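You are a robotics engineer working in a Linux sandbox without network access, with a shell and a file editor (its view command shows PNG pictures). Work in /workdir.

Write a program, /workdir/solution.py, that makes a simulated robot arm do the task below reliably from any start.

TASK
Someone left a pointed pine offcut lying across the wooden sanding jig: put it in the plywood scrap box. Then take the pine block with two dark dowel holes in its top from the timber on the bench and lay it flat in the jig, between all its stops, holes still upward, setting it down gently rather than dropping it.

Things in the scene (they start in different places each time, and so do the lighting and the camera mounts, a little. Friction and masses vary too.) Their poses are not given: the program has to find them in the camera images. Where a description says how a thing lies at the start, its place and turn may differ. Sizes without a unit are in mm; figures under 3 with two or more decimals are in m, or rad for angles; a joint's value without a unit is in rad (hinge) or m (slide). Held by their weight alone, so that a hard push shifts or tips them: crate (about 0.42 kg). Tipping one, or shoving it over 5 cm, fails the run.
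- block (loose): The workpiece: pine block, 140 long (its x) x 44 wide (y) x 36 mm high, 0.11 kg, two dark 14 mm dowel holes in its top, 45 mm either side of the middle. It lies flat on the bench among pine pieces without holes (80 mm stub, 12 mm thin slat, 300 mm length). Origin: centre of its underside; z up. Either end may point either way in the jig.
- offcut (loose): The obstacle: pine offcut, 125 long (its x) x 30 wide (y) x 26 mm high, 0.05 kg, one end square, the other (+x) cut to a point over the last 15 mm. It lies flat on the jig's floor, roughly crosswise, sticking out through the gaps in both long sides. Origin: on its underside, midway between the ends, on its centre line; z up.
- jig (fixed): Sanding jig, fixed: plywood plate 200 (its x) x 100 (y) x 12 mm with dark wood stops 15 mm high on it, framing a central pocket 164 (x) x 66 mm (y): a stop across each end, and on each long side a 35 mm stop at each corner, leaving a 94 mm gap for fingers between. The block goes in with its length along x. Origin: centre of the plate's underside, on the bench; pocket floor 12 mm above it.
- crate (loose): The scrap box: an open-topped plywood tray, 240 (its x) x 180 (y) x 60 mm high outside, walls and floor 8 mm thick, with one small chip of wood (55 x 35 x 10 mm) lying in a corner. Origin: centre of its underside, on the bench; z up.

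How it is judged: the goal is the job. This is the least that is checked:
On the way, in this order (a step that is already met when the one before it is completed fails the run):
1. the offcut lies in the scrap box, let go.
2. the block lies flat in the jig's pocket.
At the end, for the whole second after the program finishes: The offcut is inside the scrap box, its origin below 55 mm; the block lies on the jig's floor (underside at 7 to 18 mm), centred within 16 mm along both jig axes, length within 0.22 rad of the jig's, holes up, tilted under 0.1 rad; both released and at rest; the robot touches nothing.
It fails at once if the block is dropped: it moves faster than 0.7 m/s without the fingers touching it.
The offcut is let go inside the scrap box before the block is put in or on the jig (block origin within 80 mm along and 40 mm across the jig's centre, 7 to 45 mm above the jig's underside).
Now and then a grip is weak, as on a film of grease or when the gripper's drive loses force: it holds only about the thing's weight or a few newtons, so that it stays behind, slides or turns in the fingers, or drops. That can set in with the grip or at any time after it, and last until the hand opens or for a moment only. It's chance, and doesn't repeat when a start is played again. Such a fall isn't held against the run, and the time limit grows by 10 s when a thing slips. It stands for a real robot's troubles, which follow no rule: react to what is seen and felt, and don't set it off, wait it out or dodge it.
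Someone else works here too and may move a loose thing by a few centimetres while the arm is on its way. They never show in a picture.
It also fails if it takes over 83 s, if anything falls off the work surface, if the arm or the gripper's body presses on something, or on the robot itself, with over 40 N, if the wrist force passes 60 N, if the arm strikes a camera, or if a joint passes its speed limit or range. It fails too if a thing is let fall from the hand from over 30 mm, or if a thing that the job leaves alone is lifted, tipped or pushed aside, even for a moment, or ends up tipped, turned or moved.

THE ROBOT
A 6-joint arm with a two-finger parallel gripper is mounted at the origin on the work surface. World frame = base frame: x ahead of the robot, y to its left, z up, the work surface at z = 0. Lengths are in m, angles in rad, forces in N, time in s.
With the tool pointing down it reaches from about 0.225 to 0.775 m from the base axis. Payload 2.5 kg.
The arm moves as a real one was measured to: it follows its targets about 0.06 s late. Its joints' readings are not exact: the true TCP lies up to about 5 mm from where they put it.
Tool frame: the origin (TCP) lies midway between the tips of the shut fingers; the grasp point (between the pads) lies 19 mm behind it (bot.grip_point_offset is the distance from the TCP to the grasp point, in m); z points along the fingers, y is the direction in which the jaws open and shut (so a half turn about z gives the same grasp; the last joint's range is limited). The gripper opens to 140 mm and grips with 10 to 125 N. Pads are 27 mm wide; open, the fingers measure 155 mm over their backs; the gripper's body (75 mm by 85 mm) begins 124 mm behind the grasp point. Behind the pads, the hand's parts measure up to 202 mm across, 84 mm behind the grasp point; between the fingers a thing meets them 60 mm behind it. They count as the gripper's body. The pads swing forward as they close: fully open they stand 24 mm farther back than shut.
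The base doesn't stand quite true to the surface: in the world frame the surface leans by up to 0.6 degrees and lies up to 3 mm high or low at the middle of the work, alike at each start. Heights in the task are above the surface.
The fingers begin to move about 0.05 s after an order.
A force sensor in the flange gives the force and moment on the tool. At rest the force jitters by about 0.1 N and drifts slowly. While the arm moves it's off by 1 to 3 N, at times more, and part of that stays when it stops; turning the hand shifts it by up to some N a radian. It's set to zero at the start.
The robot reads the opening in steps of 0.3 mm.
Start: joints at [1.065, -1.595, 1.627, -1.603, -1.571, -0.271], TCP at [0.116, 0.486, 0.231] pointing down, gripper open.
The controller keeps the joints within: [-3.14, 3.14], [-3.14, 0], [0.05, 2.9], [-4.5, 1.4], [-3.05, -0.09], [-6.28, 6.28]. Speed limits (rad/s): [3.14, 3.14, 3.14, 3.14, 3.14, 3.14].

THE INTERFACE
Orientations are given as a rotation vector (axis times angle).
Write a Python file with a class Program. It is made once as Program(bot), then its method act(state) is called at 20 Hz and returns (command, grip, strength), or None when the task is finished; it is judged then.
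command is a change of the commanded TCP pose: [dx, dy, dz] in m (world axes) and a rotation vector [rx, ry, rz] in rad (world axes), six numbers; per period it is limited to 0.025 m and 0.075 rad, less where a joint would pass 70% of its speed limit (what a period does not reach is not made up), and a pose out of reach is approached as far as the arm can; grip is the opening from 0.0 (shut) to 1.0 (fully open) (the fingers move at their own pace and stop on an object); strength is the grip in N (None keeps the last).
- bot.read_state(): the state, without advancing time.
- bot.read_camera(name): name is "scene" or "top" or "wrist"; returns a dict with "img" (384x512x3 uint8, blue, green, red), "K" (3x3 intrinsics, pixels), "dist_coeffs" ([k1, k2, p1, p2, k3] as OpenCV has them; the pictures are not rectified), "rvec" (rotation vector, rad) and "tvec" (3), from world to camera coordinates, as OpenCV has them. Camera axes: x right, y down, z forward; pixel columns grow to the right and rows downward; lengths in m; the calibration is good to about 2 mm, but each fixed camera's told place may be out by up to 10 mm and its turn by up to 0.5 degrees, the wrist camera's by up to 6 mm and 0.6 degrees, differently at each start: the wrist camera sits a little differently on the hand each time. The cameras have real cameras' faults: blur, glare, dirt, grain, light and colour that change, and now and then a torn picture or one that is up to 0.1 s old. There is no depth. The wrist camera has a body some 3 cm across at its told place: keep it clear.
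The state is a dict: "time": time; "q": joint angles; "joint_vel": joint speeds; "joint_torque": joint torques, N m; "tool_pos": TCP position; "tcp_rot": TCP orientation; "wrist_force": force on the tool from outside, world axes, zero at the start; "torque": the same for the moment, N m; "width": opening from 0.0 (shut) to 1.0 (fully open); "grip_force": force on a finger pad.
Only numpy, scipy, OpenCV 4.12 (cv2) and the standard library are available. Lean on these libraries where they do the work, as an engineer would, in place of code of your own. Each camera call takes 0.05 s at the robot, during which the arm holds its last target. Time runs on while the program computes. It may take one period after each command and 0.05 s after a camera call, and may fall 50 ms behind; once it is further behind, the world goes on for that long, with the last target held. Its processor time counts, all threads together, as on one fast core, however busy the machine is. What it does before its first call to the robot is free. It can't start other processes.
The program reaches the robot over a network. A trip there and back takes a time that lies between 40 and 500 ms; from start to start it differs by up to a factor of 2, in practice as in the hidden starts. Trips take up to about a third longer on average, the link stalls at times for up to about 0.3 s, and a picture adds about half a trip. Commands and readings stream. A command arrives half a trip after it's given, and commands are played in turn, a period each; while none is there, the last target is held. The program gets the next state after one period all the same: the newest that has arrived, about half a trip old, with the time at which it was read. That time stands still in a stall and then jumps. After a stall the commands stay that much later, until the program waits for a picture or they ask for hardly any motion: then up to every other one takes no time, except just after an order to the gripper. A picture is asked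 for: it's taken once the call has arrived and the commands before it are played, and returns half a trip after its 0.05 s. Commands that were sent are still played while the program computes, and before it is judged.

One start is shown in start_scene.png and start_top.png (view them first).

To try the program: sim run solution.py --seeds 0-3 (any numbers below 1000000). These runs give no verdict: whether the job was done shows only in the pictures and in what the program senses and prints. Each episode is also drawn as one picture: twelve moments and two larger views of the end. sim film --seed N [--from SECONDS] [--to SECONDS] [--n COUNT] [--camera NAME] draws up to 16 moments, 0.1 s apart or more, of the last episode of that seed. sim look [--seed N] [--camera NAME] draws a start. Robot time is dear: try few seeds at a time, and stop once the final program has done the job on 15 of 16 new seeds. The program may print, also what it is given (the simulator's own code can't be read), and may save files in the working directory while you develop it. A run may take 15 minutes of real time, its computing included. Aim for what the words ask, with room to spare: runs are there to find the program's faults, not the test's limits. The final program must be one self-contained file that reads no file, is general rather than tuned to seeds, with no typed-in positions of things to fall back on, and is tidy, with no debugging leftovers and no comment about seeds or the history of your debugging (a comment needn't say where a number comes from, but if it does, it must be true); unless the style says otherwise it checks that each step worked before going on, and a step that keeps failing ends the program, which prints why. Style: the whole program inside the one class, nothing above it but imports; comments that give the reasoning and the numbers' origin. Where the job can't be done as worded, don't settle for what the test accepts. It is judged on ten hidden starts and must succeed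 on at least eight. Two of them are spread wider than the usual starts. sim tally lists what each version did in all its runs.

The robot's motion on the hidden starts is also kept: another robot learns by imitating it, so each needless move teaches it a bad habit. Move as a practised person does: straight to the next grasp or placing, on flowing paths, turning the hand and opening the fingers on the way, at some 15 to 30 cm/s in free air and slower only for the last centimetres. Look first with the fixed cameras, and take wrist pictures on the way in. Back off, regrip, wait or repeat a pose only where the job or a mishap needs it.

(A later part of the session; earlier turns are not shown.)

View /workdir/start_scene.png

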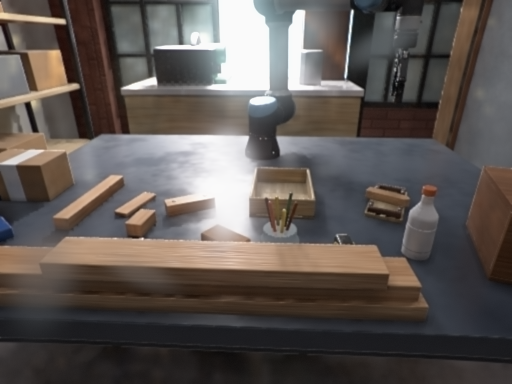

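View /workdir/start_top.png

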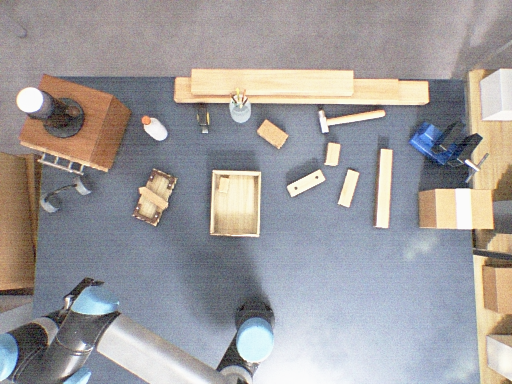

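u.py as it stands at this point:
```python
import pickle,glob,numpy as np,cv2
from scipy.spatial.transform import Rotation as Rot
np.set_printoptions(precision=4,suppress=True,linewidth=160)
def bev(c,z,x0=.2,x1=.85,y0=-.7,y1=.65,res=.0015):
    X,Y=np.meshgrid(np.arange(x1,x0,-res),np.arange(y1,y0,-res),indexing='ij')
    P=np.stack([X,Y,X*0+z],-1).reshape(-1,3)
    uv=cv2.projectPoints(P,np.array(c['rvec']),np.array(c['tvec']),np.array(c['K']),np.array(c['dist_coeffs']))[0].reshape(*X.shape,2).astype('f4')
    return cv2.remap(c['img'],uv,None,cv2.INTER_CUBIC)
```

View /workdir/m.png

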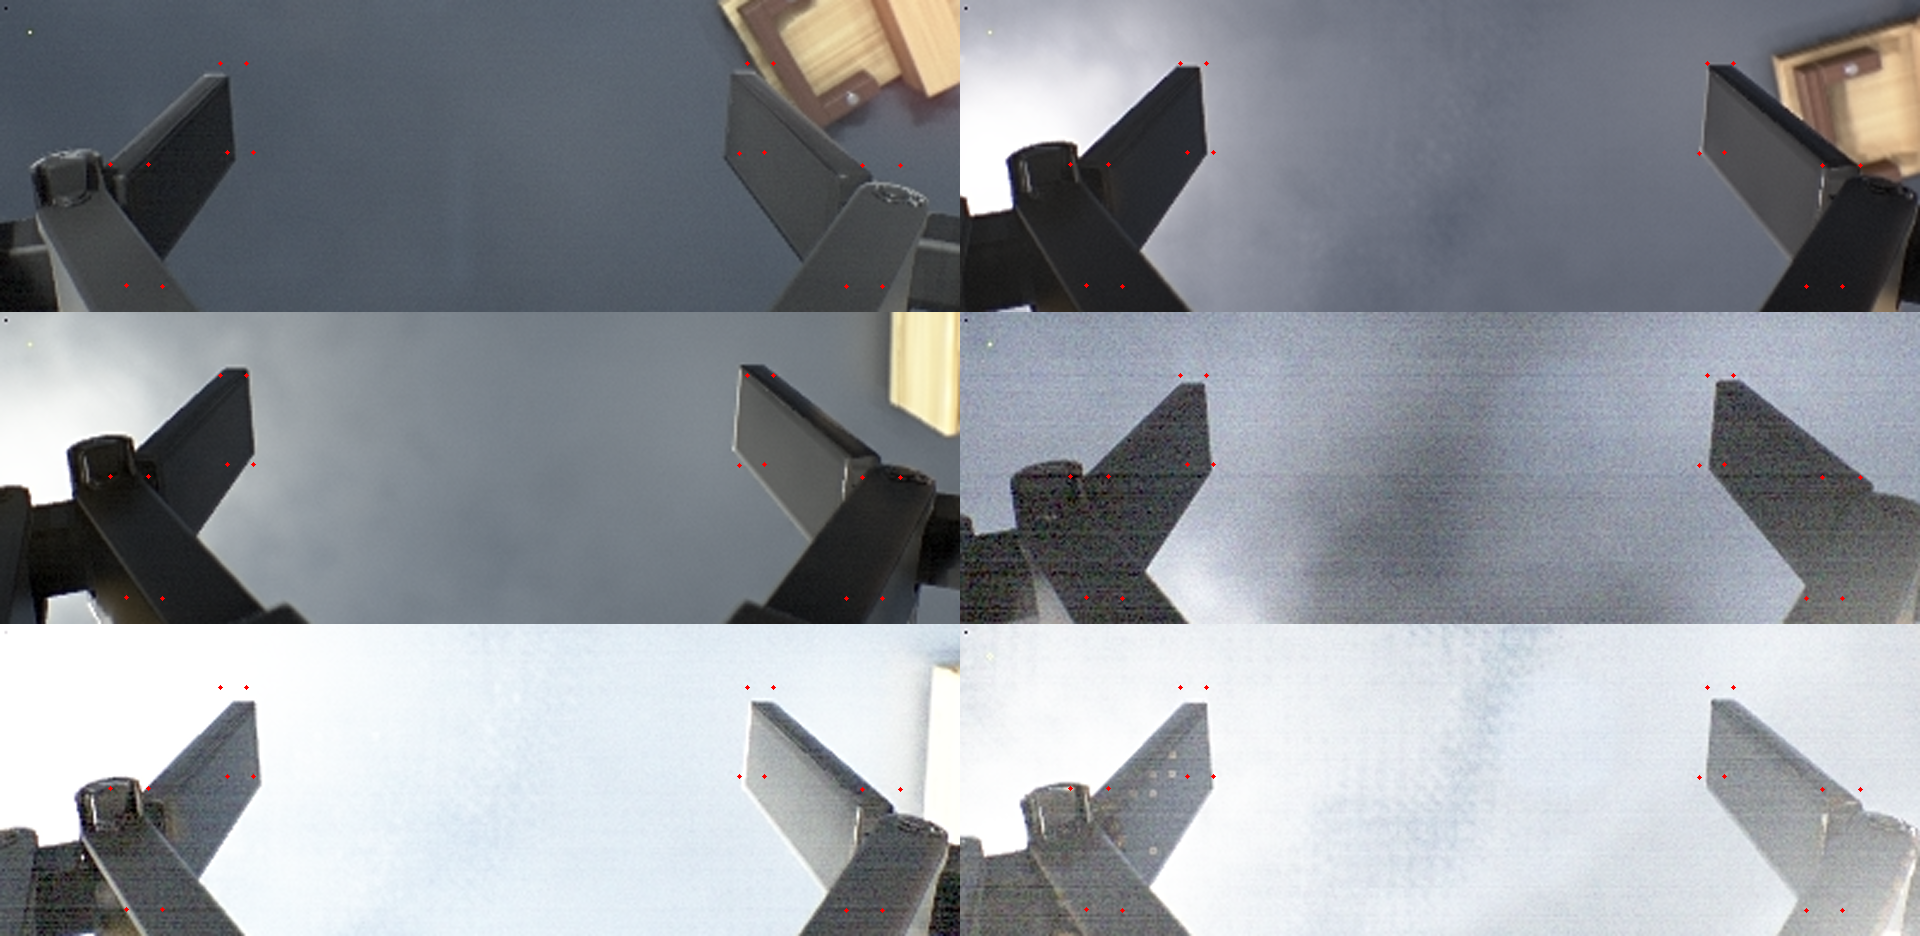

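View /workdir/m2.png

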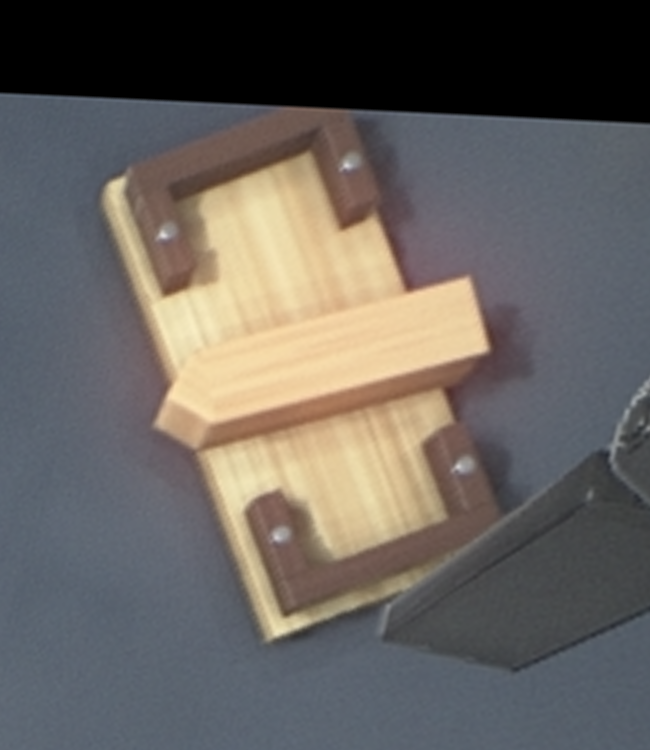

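```bash
cd /workdir; cat > vis.py <<'E'
import cv2, numpy as np
from scipy.spatial.transform import Rotation
class V:
    WARM=np.array([-0.7,0.0,1.0],'f4'); DARK=np.array([0,-0.5,-0.5],'f4')
    def __init__(s):
        box=lambda a,b:[(a,-b),(a,b),(-a,b),(-a,-b),(a,-b)]
        ring=[(0.007*np.cos(a),0.007*np.sin(a)) for a in np.linspace(0,2*np.pi,13)]
        u=np.array([(.047,.045),(.047,.033),(.082,.033),(.082,-.033),(.047,-.033),(.047,-.045)])
        off=[(.0625,0),(.0475,.015),(-.0625,.015),(-.0625,-.015),(.0475,-.015),(.0625,0)]
        s.models={
         'crate':[(s.WARM,0,.06,s.edge([box(.12,.09)]),1)],
         'jig':[(s.WARM,0,.012,s.edge([box(.1,.05)]),.4),(s.DARK,.012,.027,s.edge([u,-u]),.6)],
         'block':[(s.WARM,0,.036,s.edge([box(.07,.022)]),.5),(s.DARK,.036,.036,s.edge([np.add(ring,(x,0)) for x in(-.045,.045)]),.5)],
         'offcut':[(s.WARM,0,.026,s.edge([off[:2],off[2:4],off[4:]]),.4),(None,.026,.026,s.edge([off]),.6)],
        }
    @staticmethod
    def edge(lines):
        P,N=[],[]
        for l in lines:
            z=np.asarray(l)@[1,1j]
            for a,b in zip(z[:-1],z[1:]):
                n=int(np.ceil(abs(b-a)/.001))
                P+=list(a+(b-a)*(np.arange(n)+.5)/n); N+=[1j*(b-a)/abs(b-a)]*n
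        return np.array(P),np.array(N)
    def view(s,c):
        R=cv2.Rodrigues(np.array(c['rvec']))[0]
        return dict(img=cv2.GaussianBlur(c['img'].astype('f4'),(0,0),.7),K=c['K'],dist=c['dist_coeffs'],R=R,eye=-R.T@c['tvec'],free=np.ones(c['img'].shape[:2],'f4'))
    def slopes(s,v,corner,size,res,z):
        H=v['R']@np.column_stack([[res,0,0],[0,res,0],np.append(corner,z)-v['eye']])
        m=cv2.initUndistortRectifyMap(v['K'],v['dist'],np.linalg.inv(H),np.eye(3),size,cv2.CV_32FC1)
        im=cv2.GaussianBlur(cv2.remap(v['img'],*m,cv2.INTER_LINEAR,borderMode=cv2.BORDER_REPLICATE),(0,0),.7)
        free=cv2.erode(cv2.remap(v['free'],*m,cv2.INTER_NEAREST),np.ones((3,3)))
        return cv2.Sobel(im,-1,1,0,scale=1/8)+1j*cv2.Sobel(im,-1,0,1,scale=1/8),free
    @staticmethod
    def level(power,free):
        floor=4*np.median(power[free>0])+1.0 if free.any() else 1
        return cv2.GaussianBlur(power,(0,0),1.5)+floor
    def field(s,v,corner,size,res,colour,lo,hi):
        g,free=s.slopes(v,corner,size,res,hi)
        if colour is None:
            return (g*g).sum(2)/s.level((abs(g)**2).sum(2),free)*free*.7,free
        def one(g,free):
            g=g@colour; return g/np.sqrt(s.level(abs(g)**2,free))*free*.8
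        f=one(g,free)
        if hi>lo:
            b=one(*s.slopes(v,corner,size,res,lo))
            to=((v['eye'][0]-corner[0]-res*np.arange(size[0]))[None]+1j*(v['eye'][1]-corner[1]-res*np.arange(size[1]))[:,None]).conj()
            f=f*((f*to).real>=0)+b*((b*to).real<0)
        return f,free
    def match(s,v,name,centre,reach,z,yaws,res):
        model=s.models[name]
        r=int(max(abs(l[3][0]).max() for l in model)/res)+2
        n=np.ceil(np.broadcast_to(reach,2)/res).astype(int)
        corner=np.asarray(centre)-(n+r)*res; size=tuple(2*(n+r)+1)
        F=[s.field(v,corner,size,res,l[0],z+l[1],z+l[2]) for l in model]
        planes=lambda L:np.dstack([p for f in L for p in(f.real,f.imag)]).astype('f4')
        img=planes([f for f,_ in F])
        def stencil(yaw):
            out=[]
            for colour,_,_,(P,N),w in model:
                q=P*np.exp(1j*yaw)/res+r*(1+1j); nn=(N*np.exp(1j*yaw))**(2 if colour is None else 1)*w/len(P)
                t=np.zeros((2*r+1,)*2,complex); i,j=q.imag.astype(int),q.real.astype(int); a,b=q.imag-i,q.real-j
                for di,dj,k in((0,0,(1-a)*(1-b)),(0,1,(1-a)*b),(1,0,a*(1-b)),(1,1,a*b)): np.add.at(t,(i+di,j+dj),nn*k)
                out.append(t)
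            return planes(out)
        S=np.array([cv2.matchTemplate(img,stencil(y),cv2.TM_CCORR) for y in yaws])
        k=np.array(np.unravel_index(S[1:-1,1:-1,1:-1].argmax(),np.subtract(S.shape,2)))+1
        best=S[tuple(k)]; sub=k.astype(float)
        for ax,e in enumerate(np.eye(3,dtype=int)):
            a,b=S[tuple(k-e)],S[tuple(k+e)]
            sub[ax]+=np.clip((a-b)/(2*min(a+b-2*best,-1e-6)),-.5,.5)
        xy=np.asarray(centre)+(sub[[2,1]]-n)*res
        M=S.max(0).copy(); cv2.circle(M,(int(k[2]),int(k[1])),int(.03/res),0,-1)
        return np.array([*xy,z,np.interp(sub[0],np.arange(len(yaws)),yaws)]),best,M.max()
def draw(V_,c,name,p,im,sc=1,off=(0,0),col=(0,0,255)):
    for l in V_.models[name]:
        q=l[3][0][::3]*np.exp(1j*p[3])+p[0]+1j*p[1]
        P=np.c_[q.real,q.imag,q.real*0+p[2]+l[2]]
        uv=cv2.projectPoints(P,c['rvec'],c['tvec'],c['K'],c['dist_coeffs'])[0][:,0]
        for a in uv: cv2.circle(im,tuple(((a-off+.5)*sc).astype(int)),0,col,-1)
E
cat > t1.py <<'E'
from u import *
from vis import *
import time
cv2.setNumThreads(1)
s=V();out=[]
for f in sorted(glob.glob('data/p_*')):
    d=pickle.load(open(f,'rb'));c=d['top0'];v=s.view(c);t=time.process_time()
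    im=cv2.resize(c['img'][100:280,110:430],None,fx=2,fy=2,interpolation=cv2.INTER_CUBIC);L=''
    for n in('crate','jig','block'):
        p,b,b2=s.match(v,n,(.5,0),(.3,.6),0,np.radians(np.arange(-96,97,6)),.004)
        L+=f'{n} {p[[0,1,3]].round(3)} {b:.2f}/{b2:.2f} '
        draw(s,c,n,p,im,2,(110,100))
        if n=='jig':
            o,b,b2=s.match(v,'offcut',p[:2],.04,.012,p[3]+np.radians(np.arange(40,141,5)),.003)
            L+=f'off {b:.2f} '
            draw(s,c,'offcut',o,im,2,(110,100),(255,0,0))
    print(L,round(time.process_time()-t,2));out.append(im)
cv2.imwrite('m.png',np.vstack([np.hstack(out[i:i+3]) for i in (0,3,6,9)]))
E
python3 t1.py
```

View /workdir/m.png

```text
crate [ 0.582  0.182 -0.02 ] 0.91/0.68 jig [0.355 0.425 0.353] 0.71/0.43 off 0.45 block [ 0.524 -0.348 -0.846] 1.00/0.55  2.25
crate [ 0.529  0.074 -0.127] 0.87/0.58 jig [0.406 0.329 0.081] 0.67/0.44 off 0.69 block [ 0.519 -0.245 -1.362] 0.99/0.49  2.37
crate [ 0.542  0.345 -0.191] 0.90/0.52 jig [ 0.481  0.122 -0.326] 0.76/0.40 off 0.65 block [ 0.453 -0.078  0.633] 0.95/0.48  2.13
crate [0.568 0.317 0.096] 0.73/0.55 jig [ 0.418  0.104 -0.407] 0.83/0.47 off 0.79 block [ 0.585 -0.332 -0.018] 0.93/0.48  2.3
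crate [ 0.473  0.412 -0.139] 0.87/0.52 jig [ 0.64   0.132 -0.337] 0.83/0.40 off 0.69 block [ 0.441 -0.414 -0.05 ] 0.86/0.50  2.39
crate [ 0.515 -0.001 -0.197] 0.94/0.55 jig [ 0.429  0.272 -0.178] 0.72/0.40 off 0.73 block [ 0.456 -0.276 -0.456] 0.96/0.62  2.36
crate [ 0.577  0.253 -0.074] 0.74/0.46 jig [ 0.44   0.093 -0.091] 0.59/0.41 off 0.69 block [ 0.57  -0.271 -1.479] 0.92/0.46  2.08
crate [0.591 0.041 0.119] 0.91/0.56 jig [ 0.413  0.281 -0.22 ] 0.83/0.45 off 0.71 block [ 0.492 -0.453  1.195] 0.93/0.58  2.27
crate [ 0.496  0.349 -0.06 ] 0.70/0.52 jig [0.477 0.021 0.226] 0.77/0.45 off 0.89 block [ 0.542 -0.241  0.981] 0.91/0.50  2.13
crate [0.609 0.067 0.171] 0.74/0.44 jig [0.516 0.321 0.223] 0.74/0.38 off 0.44 block [ 0.559 -0.193  0.288] 0.77/0.53  2.29
crate [0.399 0.387 0.121] 0.95/0.48 jig [ 0.506  0.049 -0.294] 0.82/0.40 off 0.66 block [ 0.69  -0.185 -1.418] 0.88/0.50  2.06
crate [ 0.468  0.269 -0.143] 0.85/0.44 jig [ 0.51   0.001 -0.384] 0.70/0.38 off 0.62 block [ 0.392 -0.268  0.315] 0.84/0.49  1.96
```

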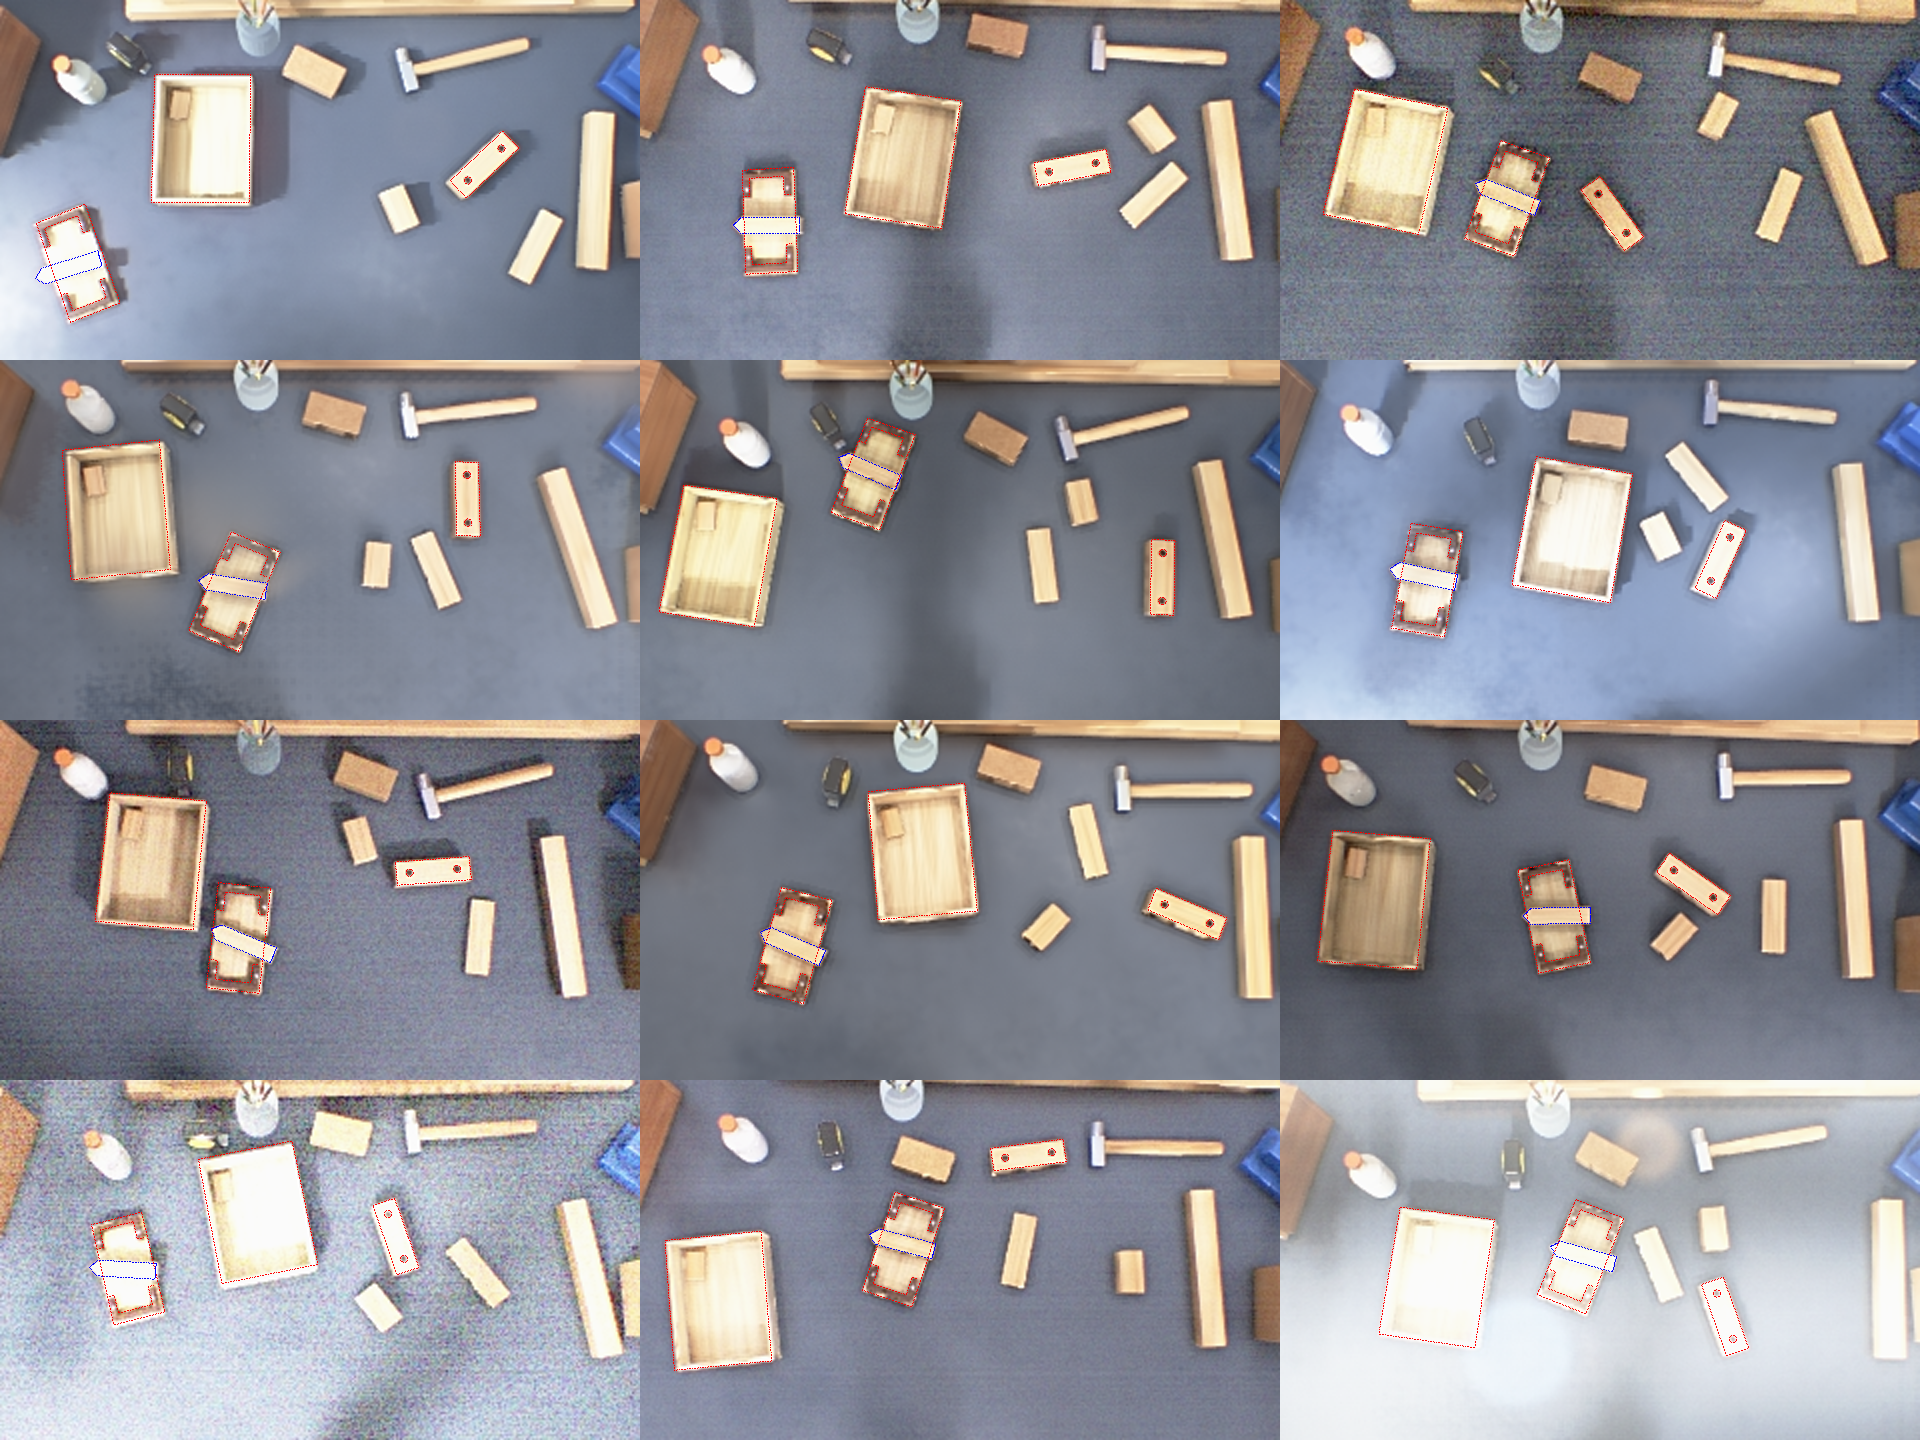

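```bash
cd /workdir; cat > t2.py <<'E'
from u import *
import time
out=[];res=[]
for f in sorted(glob.glob('data/p_*')):
    d=pickle.load(open(f,'rb'));c=d['wrist3'];T=Rot.from_rotvec(d['st']['tcp_rot']).as_matrix();t0=time.time()
    im=cv2.undistort(c['img'],c['K'],c['dist_coeffs']); K=c['K'];R=cv2.Rodrigues(c['rvec'])[0];eye=-R.T@c['tvec']
    g=cv2.GaussianBlur(cv2.cvtColor(im,cv2.COLOR_BGR2GRAY).astype('f4'),(0,0),1.0)
    G=np.dstack([cv2.Sobel(g,-1,1,0),cv2.Sobel(g,-1,0,1)])/8
    G/=np.sqrt(cv2.GaussianBlur((G*G).sum(2),(0,0),2)+4)[...,None]
    segs=[]
    for s in(-1,1):
        a,b,cc=(-.0135,s*.07,-.024),(.0135,s*.07,-.024),(.0135,s*.0775,-.024)
        up=np.array([0,0,-.035])
        segs+=[(a+up,a),(a,b),(b,cc),(cc,cc+up)]
    P=np.vstack([np.linspace(a,b,12)[1:-1] for a,b in segs]);Q=P+np.repeat([np.subtract(b,a)*.01 for a,b in segs],10,0)
    def proj(P,D):
        X=((P@T.T+d['st']['tool_pos']-eye)[None]-(D@T.T)[:,None])@(K@R).T
        return (X[...,:2]/X[...,2:]).astype('f4')
    z=np.zeros((1,3));t=(proj(Q,z)-proj(P,z))[0];n=t[:,::-1]*[1,-1];n/=np.linalg.norm(n,axis=1)[:,None]
    n[40:]*=-1
    best=np.zeros(3)
    for step,k in((.0015,7),(.0004,4)):
        D=best+step*(np.indices((2*k+1,)*3).reshape(3,-1).T-k)
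        S=(cv2.remap(G,proj(P,D),None,cv2.INTER_LINEAR)*n).sum(2).mean(1)
        S=abs(S);best=D[S.argmax()]
    print(best*1e3,S.max(),time.time()-t0);res.append(best)
    I=cv2.resize(im[190:290,90:440],None,fx=1.8,fy=1.8,interpolation=cv2.INTER_CUBIC)
    for p in proj(P,best[None])[0]: cv2.circle(I,tuple(((p-[90,190]+.5)*1.8).astype(int)),0,(0,0,255),-1)
    out.append(I)
print(np.mean(res,0)*1e3,np.std(res,0)*1e3)
cv2.imwrite('m.png',np.vstack([np.hstack(out[i:i+3]) for i in (0,3,6,9)]))
E
python3 t2.py
cat > probe2.py <<'E'
import numpy as np, pickle, time
class Program:
    def __init__(s,bot):
        s.bot=bot; s.g=s.job(); s.log=[]; s.grip=0.
    def act(s,st):
        s.st=st; s.log.append(st)
        d=next(s.g,None)
        if d is None: pickle.dump(s.log,open('data/touch_%d.pkl'%time.time_ns(),'wb')); return None
        s.p=s.p+d; return [*d,0,0,0],s.grip,20
    def go(s,p,v=.2):
        d=np.array(p)-s.p; n=int(np.linalg.norm(d)/v/.05)+8
        u=np.linspace(0,1,n+1); u=u*u*(3-2*u)
        for k in np.diff(u): yield d*k
    def job(s):
        s.p=s.st['tool_pos'].copy()
        for x,y in s.pts:
            yield from s.go([x,y,.1]); yield from s.go([x,y,.014])
            for _ in range(5): yield np.zeros(3)
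            print('track',(s.st['tool_pos']-s.p).round(4))
            f0=s.st['wrist_force'][2]; L=[]
            while s.st['wrist_force'][2]-f0<3 and s.p[2]>-.015: yield np.array([0,0,-.0005])
            for _ in range(6):
                L.append((round(s.p[2]*1e3,1),round(s.st['tool_pos'][2]*1e3,2),round(s.st['wrist_force'][2]-f0,1))); yield np.zeros(3)
            print(x,y,np.array(L).tolist())
            yield from s.go([x,y,.1])
    pts=[(.3,.3),(.6,.3),(.33,0),(.64,-.15),(.33,-.35)]
E
sim run probe2.py --seeds 3
```

View /workdir/m.png

```text
[4.1 4.5 0.3] 0.887074973101841 0.09399676322937012
[-0.4  0.4  3.8] 1.1155415813350864 0.061844587326049805
[ 3.4 -1.1  1.1] 1.0639666945244008 0.04642891883850098
[ 3.  -0.7  3.4] 1.1150639675836698 0.04443931579589844
[-1.5  0.4 -2.2] 1.0361412202077604 0.042617082595825195
[-4.5 -1.5 -0.7] 0.9703428609036621 0.04445934295654297
[ 0.4 -1.1  4.8] 1.2494134428120227 0.04776573181152344
[0.4 1.9 2.6] 1.191956415881475 0.04470992088317871
[1.5 2.2 2.3] 1.1177971053966798 0.04448056221008301
[-0.7 -2.3  2.9] 1.187278140287888 0.04574227333068848
[ 3.4  4.5 -1.9] 1.1087481908307155 0.05191969871520996
[ 4.1 -2.3  0. ] 1.0478878146686852 0.04479670524597168
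[1.1    0.4083 1.3667] [2.5321 2.2915 2.1857]
seed 3: stopped at 15.07 s: the force at the wrist passed 60 N (15.07 s)
  peaks (forces smoothed over 0.04 s; joint_speed as a share of its limit): {'wrist_N': 62.89, 'joint_speed': 0.19}
  printed:
    track [-0.     -0.     -0.0001]
    0.3 0.3 [[10.0, 11.4, 8.2], [10.0, 11.16, 17.4], [10.0, 10.95, 25.6], [10.0, 10.89, 28.0], [10.0, 10.91, 27.1], [10.0, 10.92, 26.8]]
    track [-0.     -0.     -0.0001]
    0.6 0.3 [[-1.0, 0.34, 7.6], [-1.0, 0.23, 12.6], [-1.0, 0.15, 18.9], [-1.0, 0.18, 18.0], [-1.0, 0.19, 17.3], [-1.0, 0.19, 17.0]]
    track [-0.  0. -0.]
seed 3 drawn, picture: /workdir/pics/film_13_3.png
1 run
```

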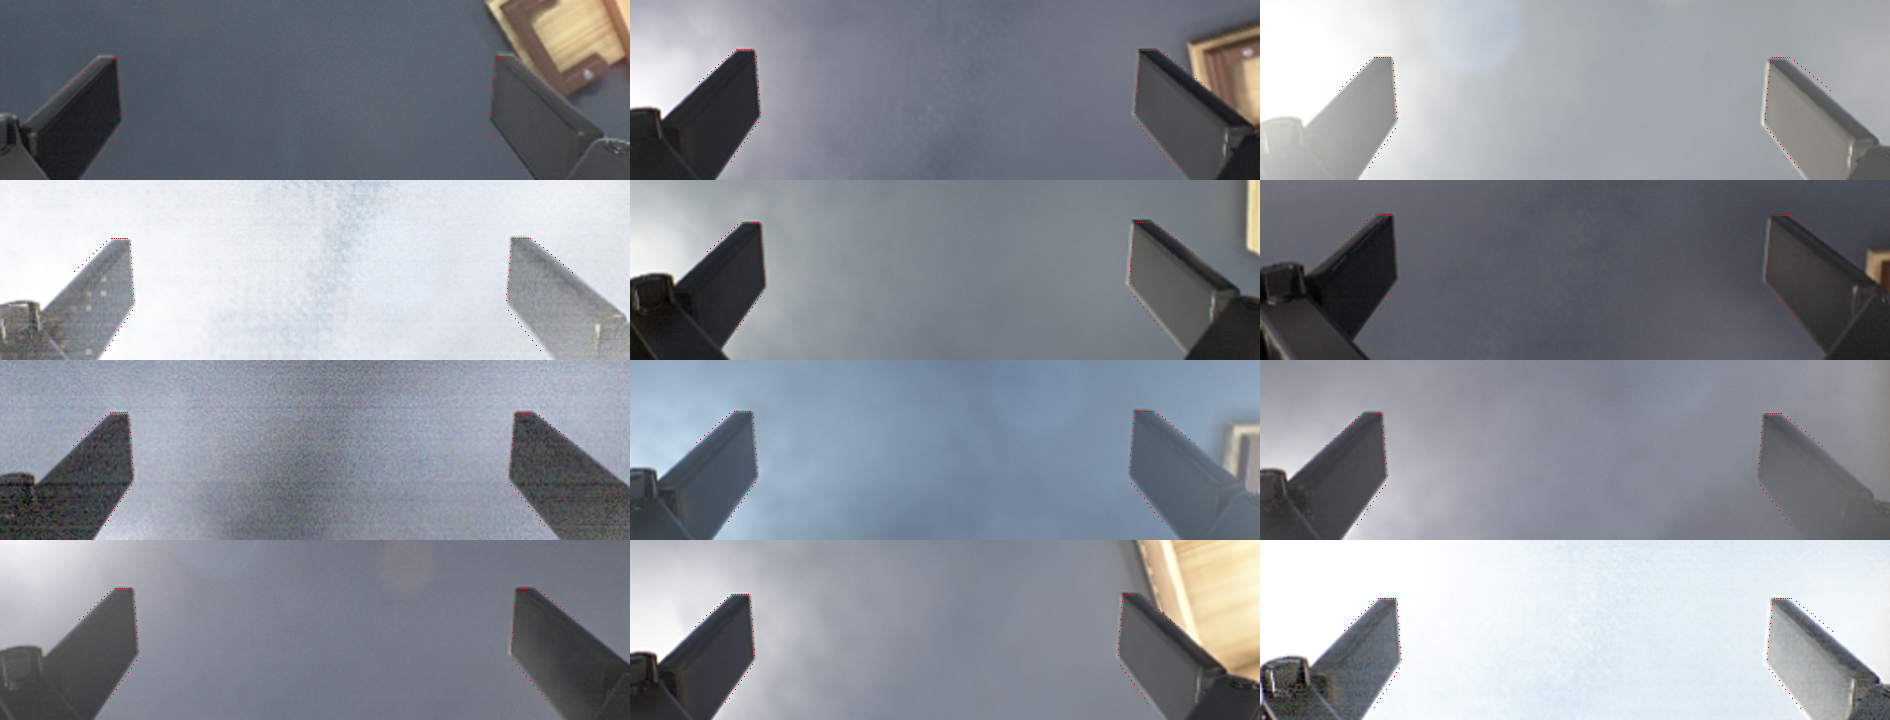

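View /workdir/pics/film_13_3.png

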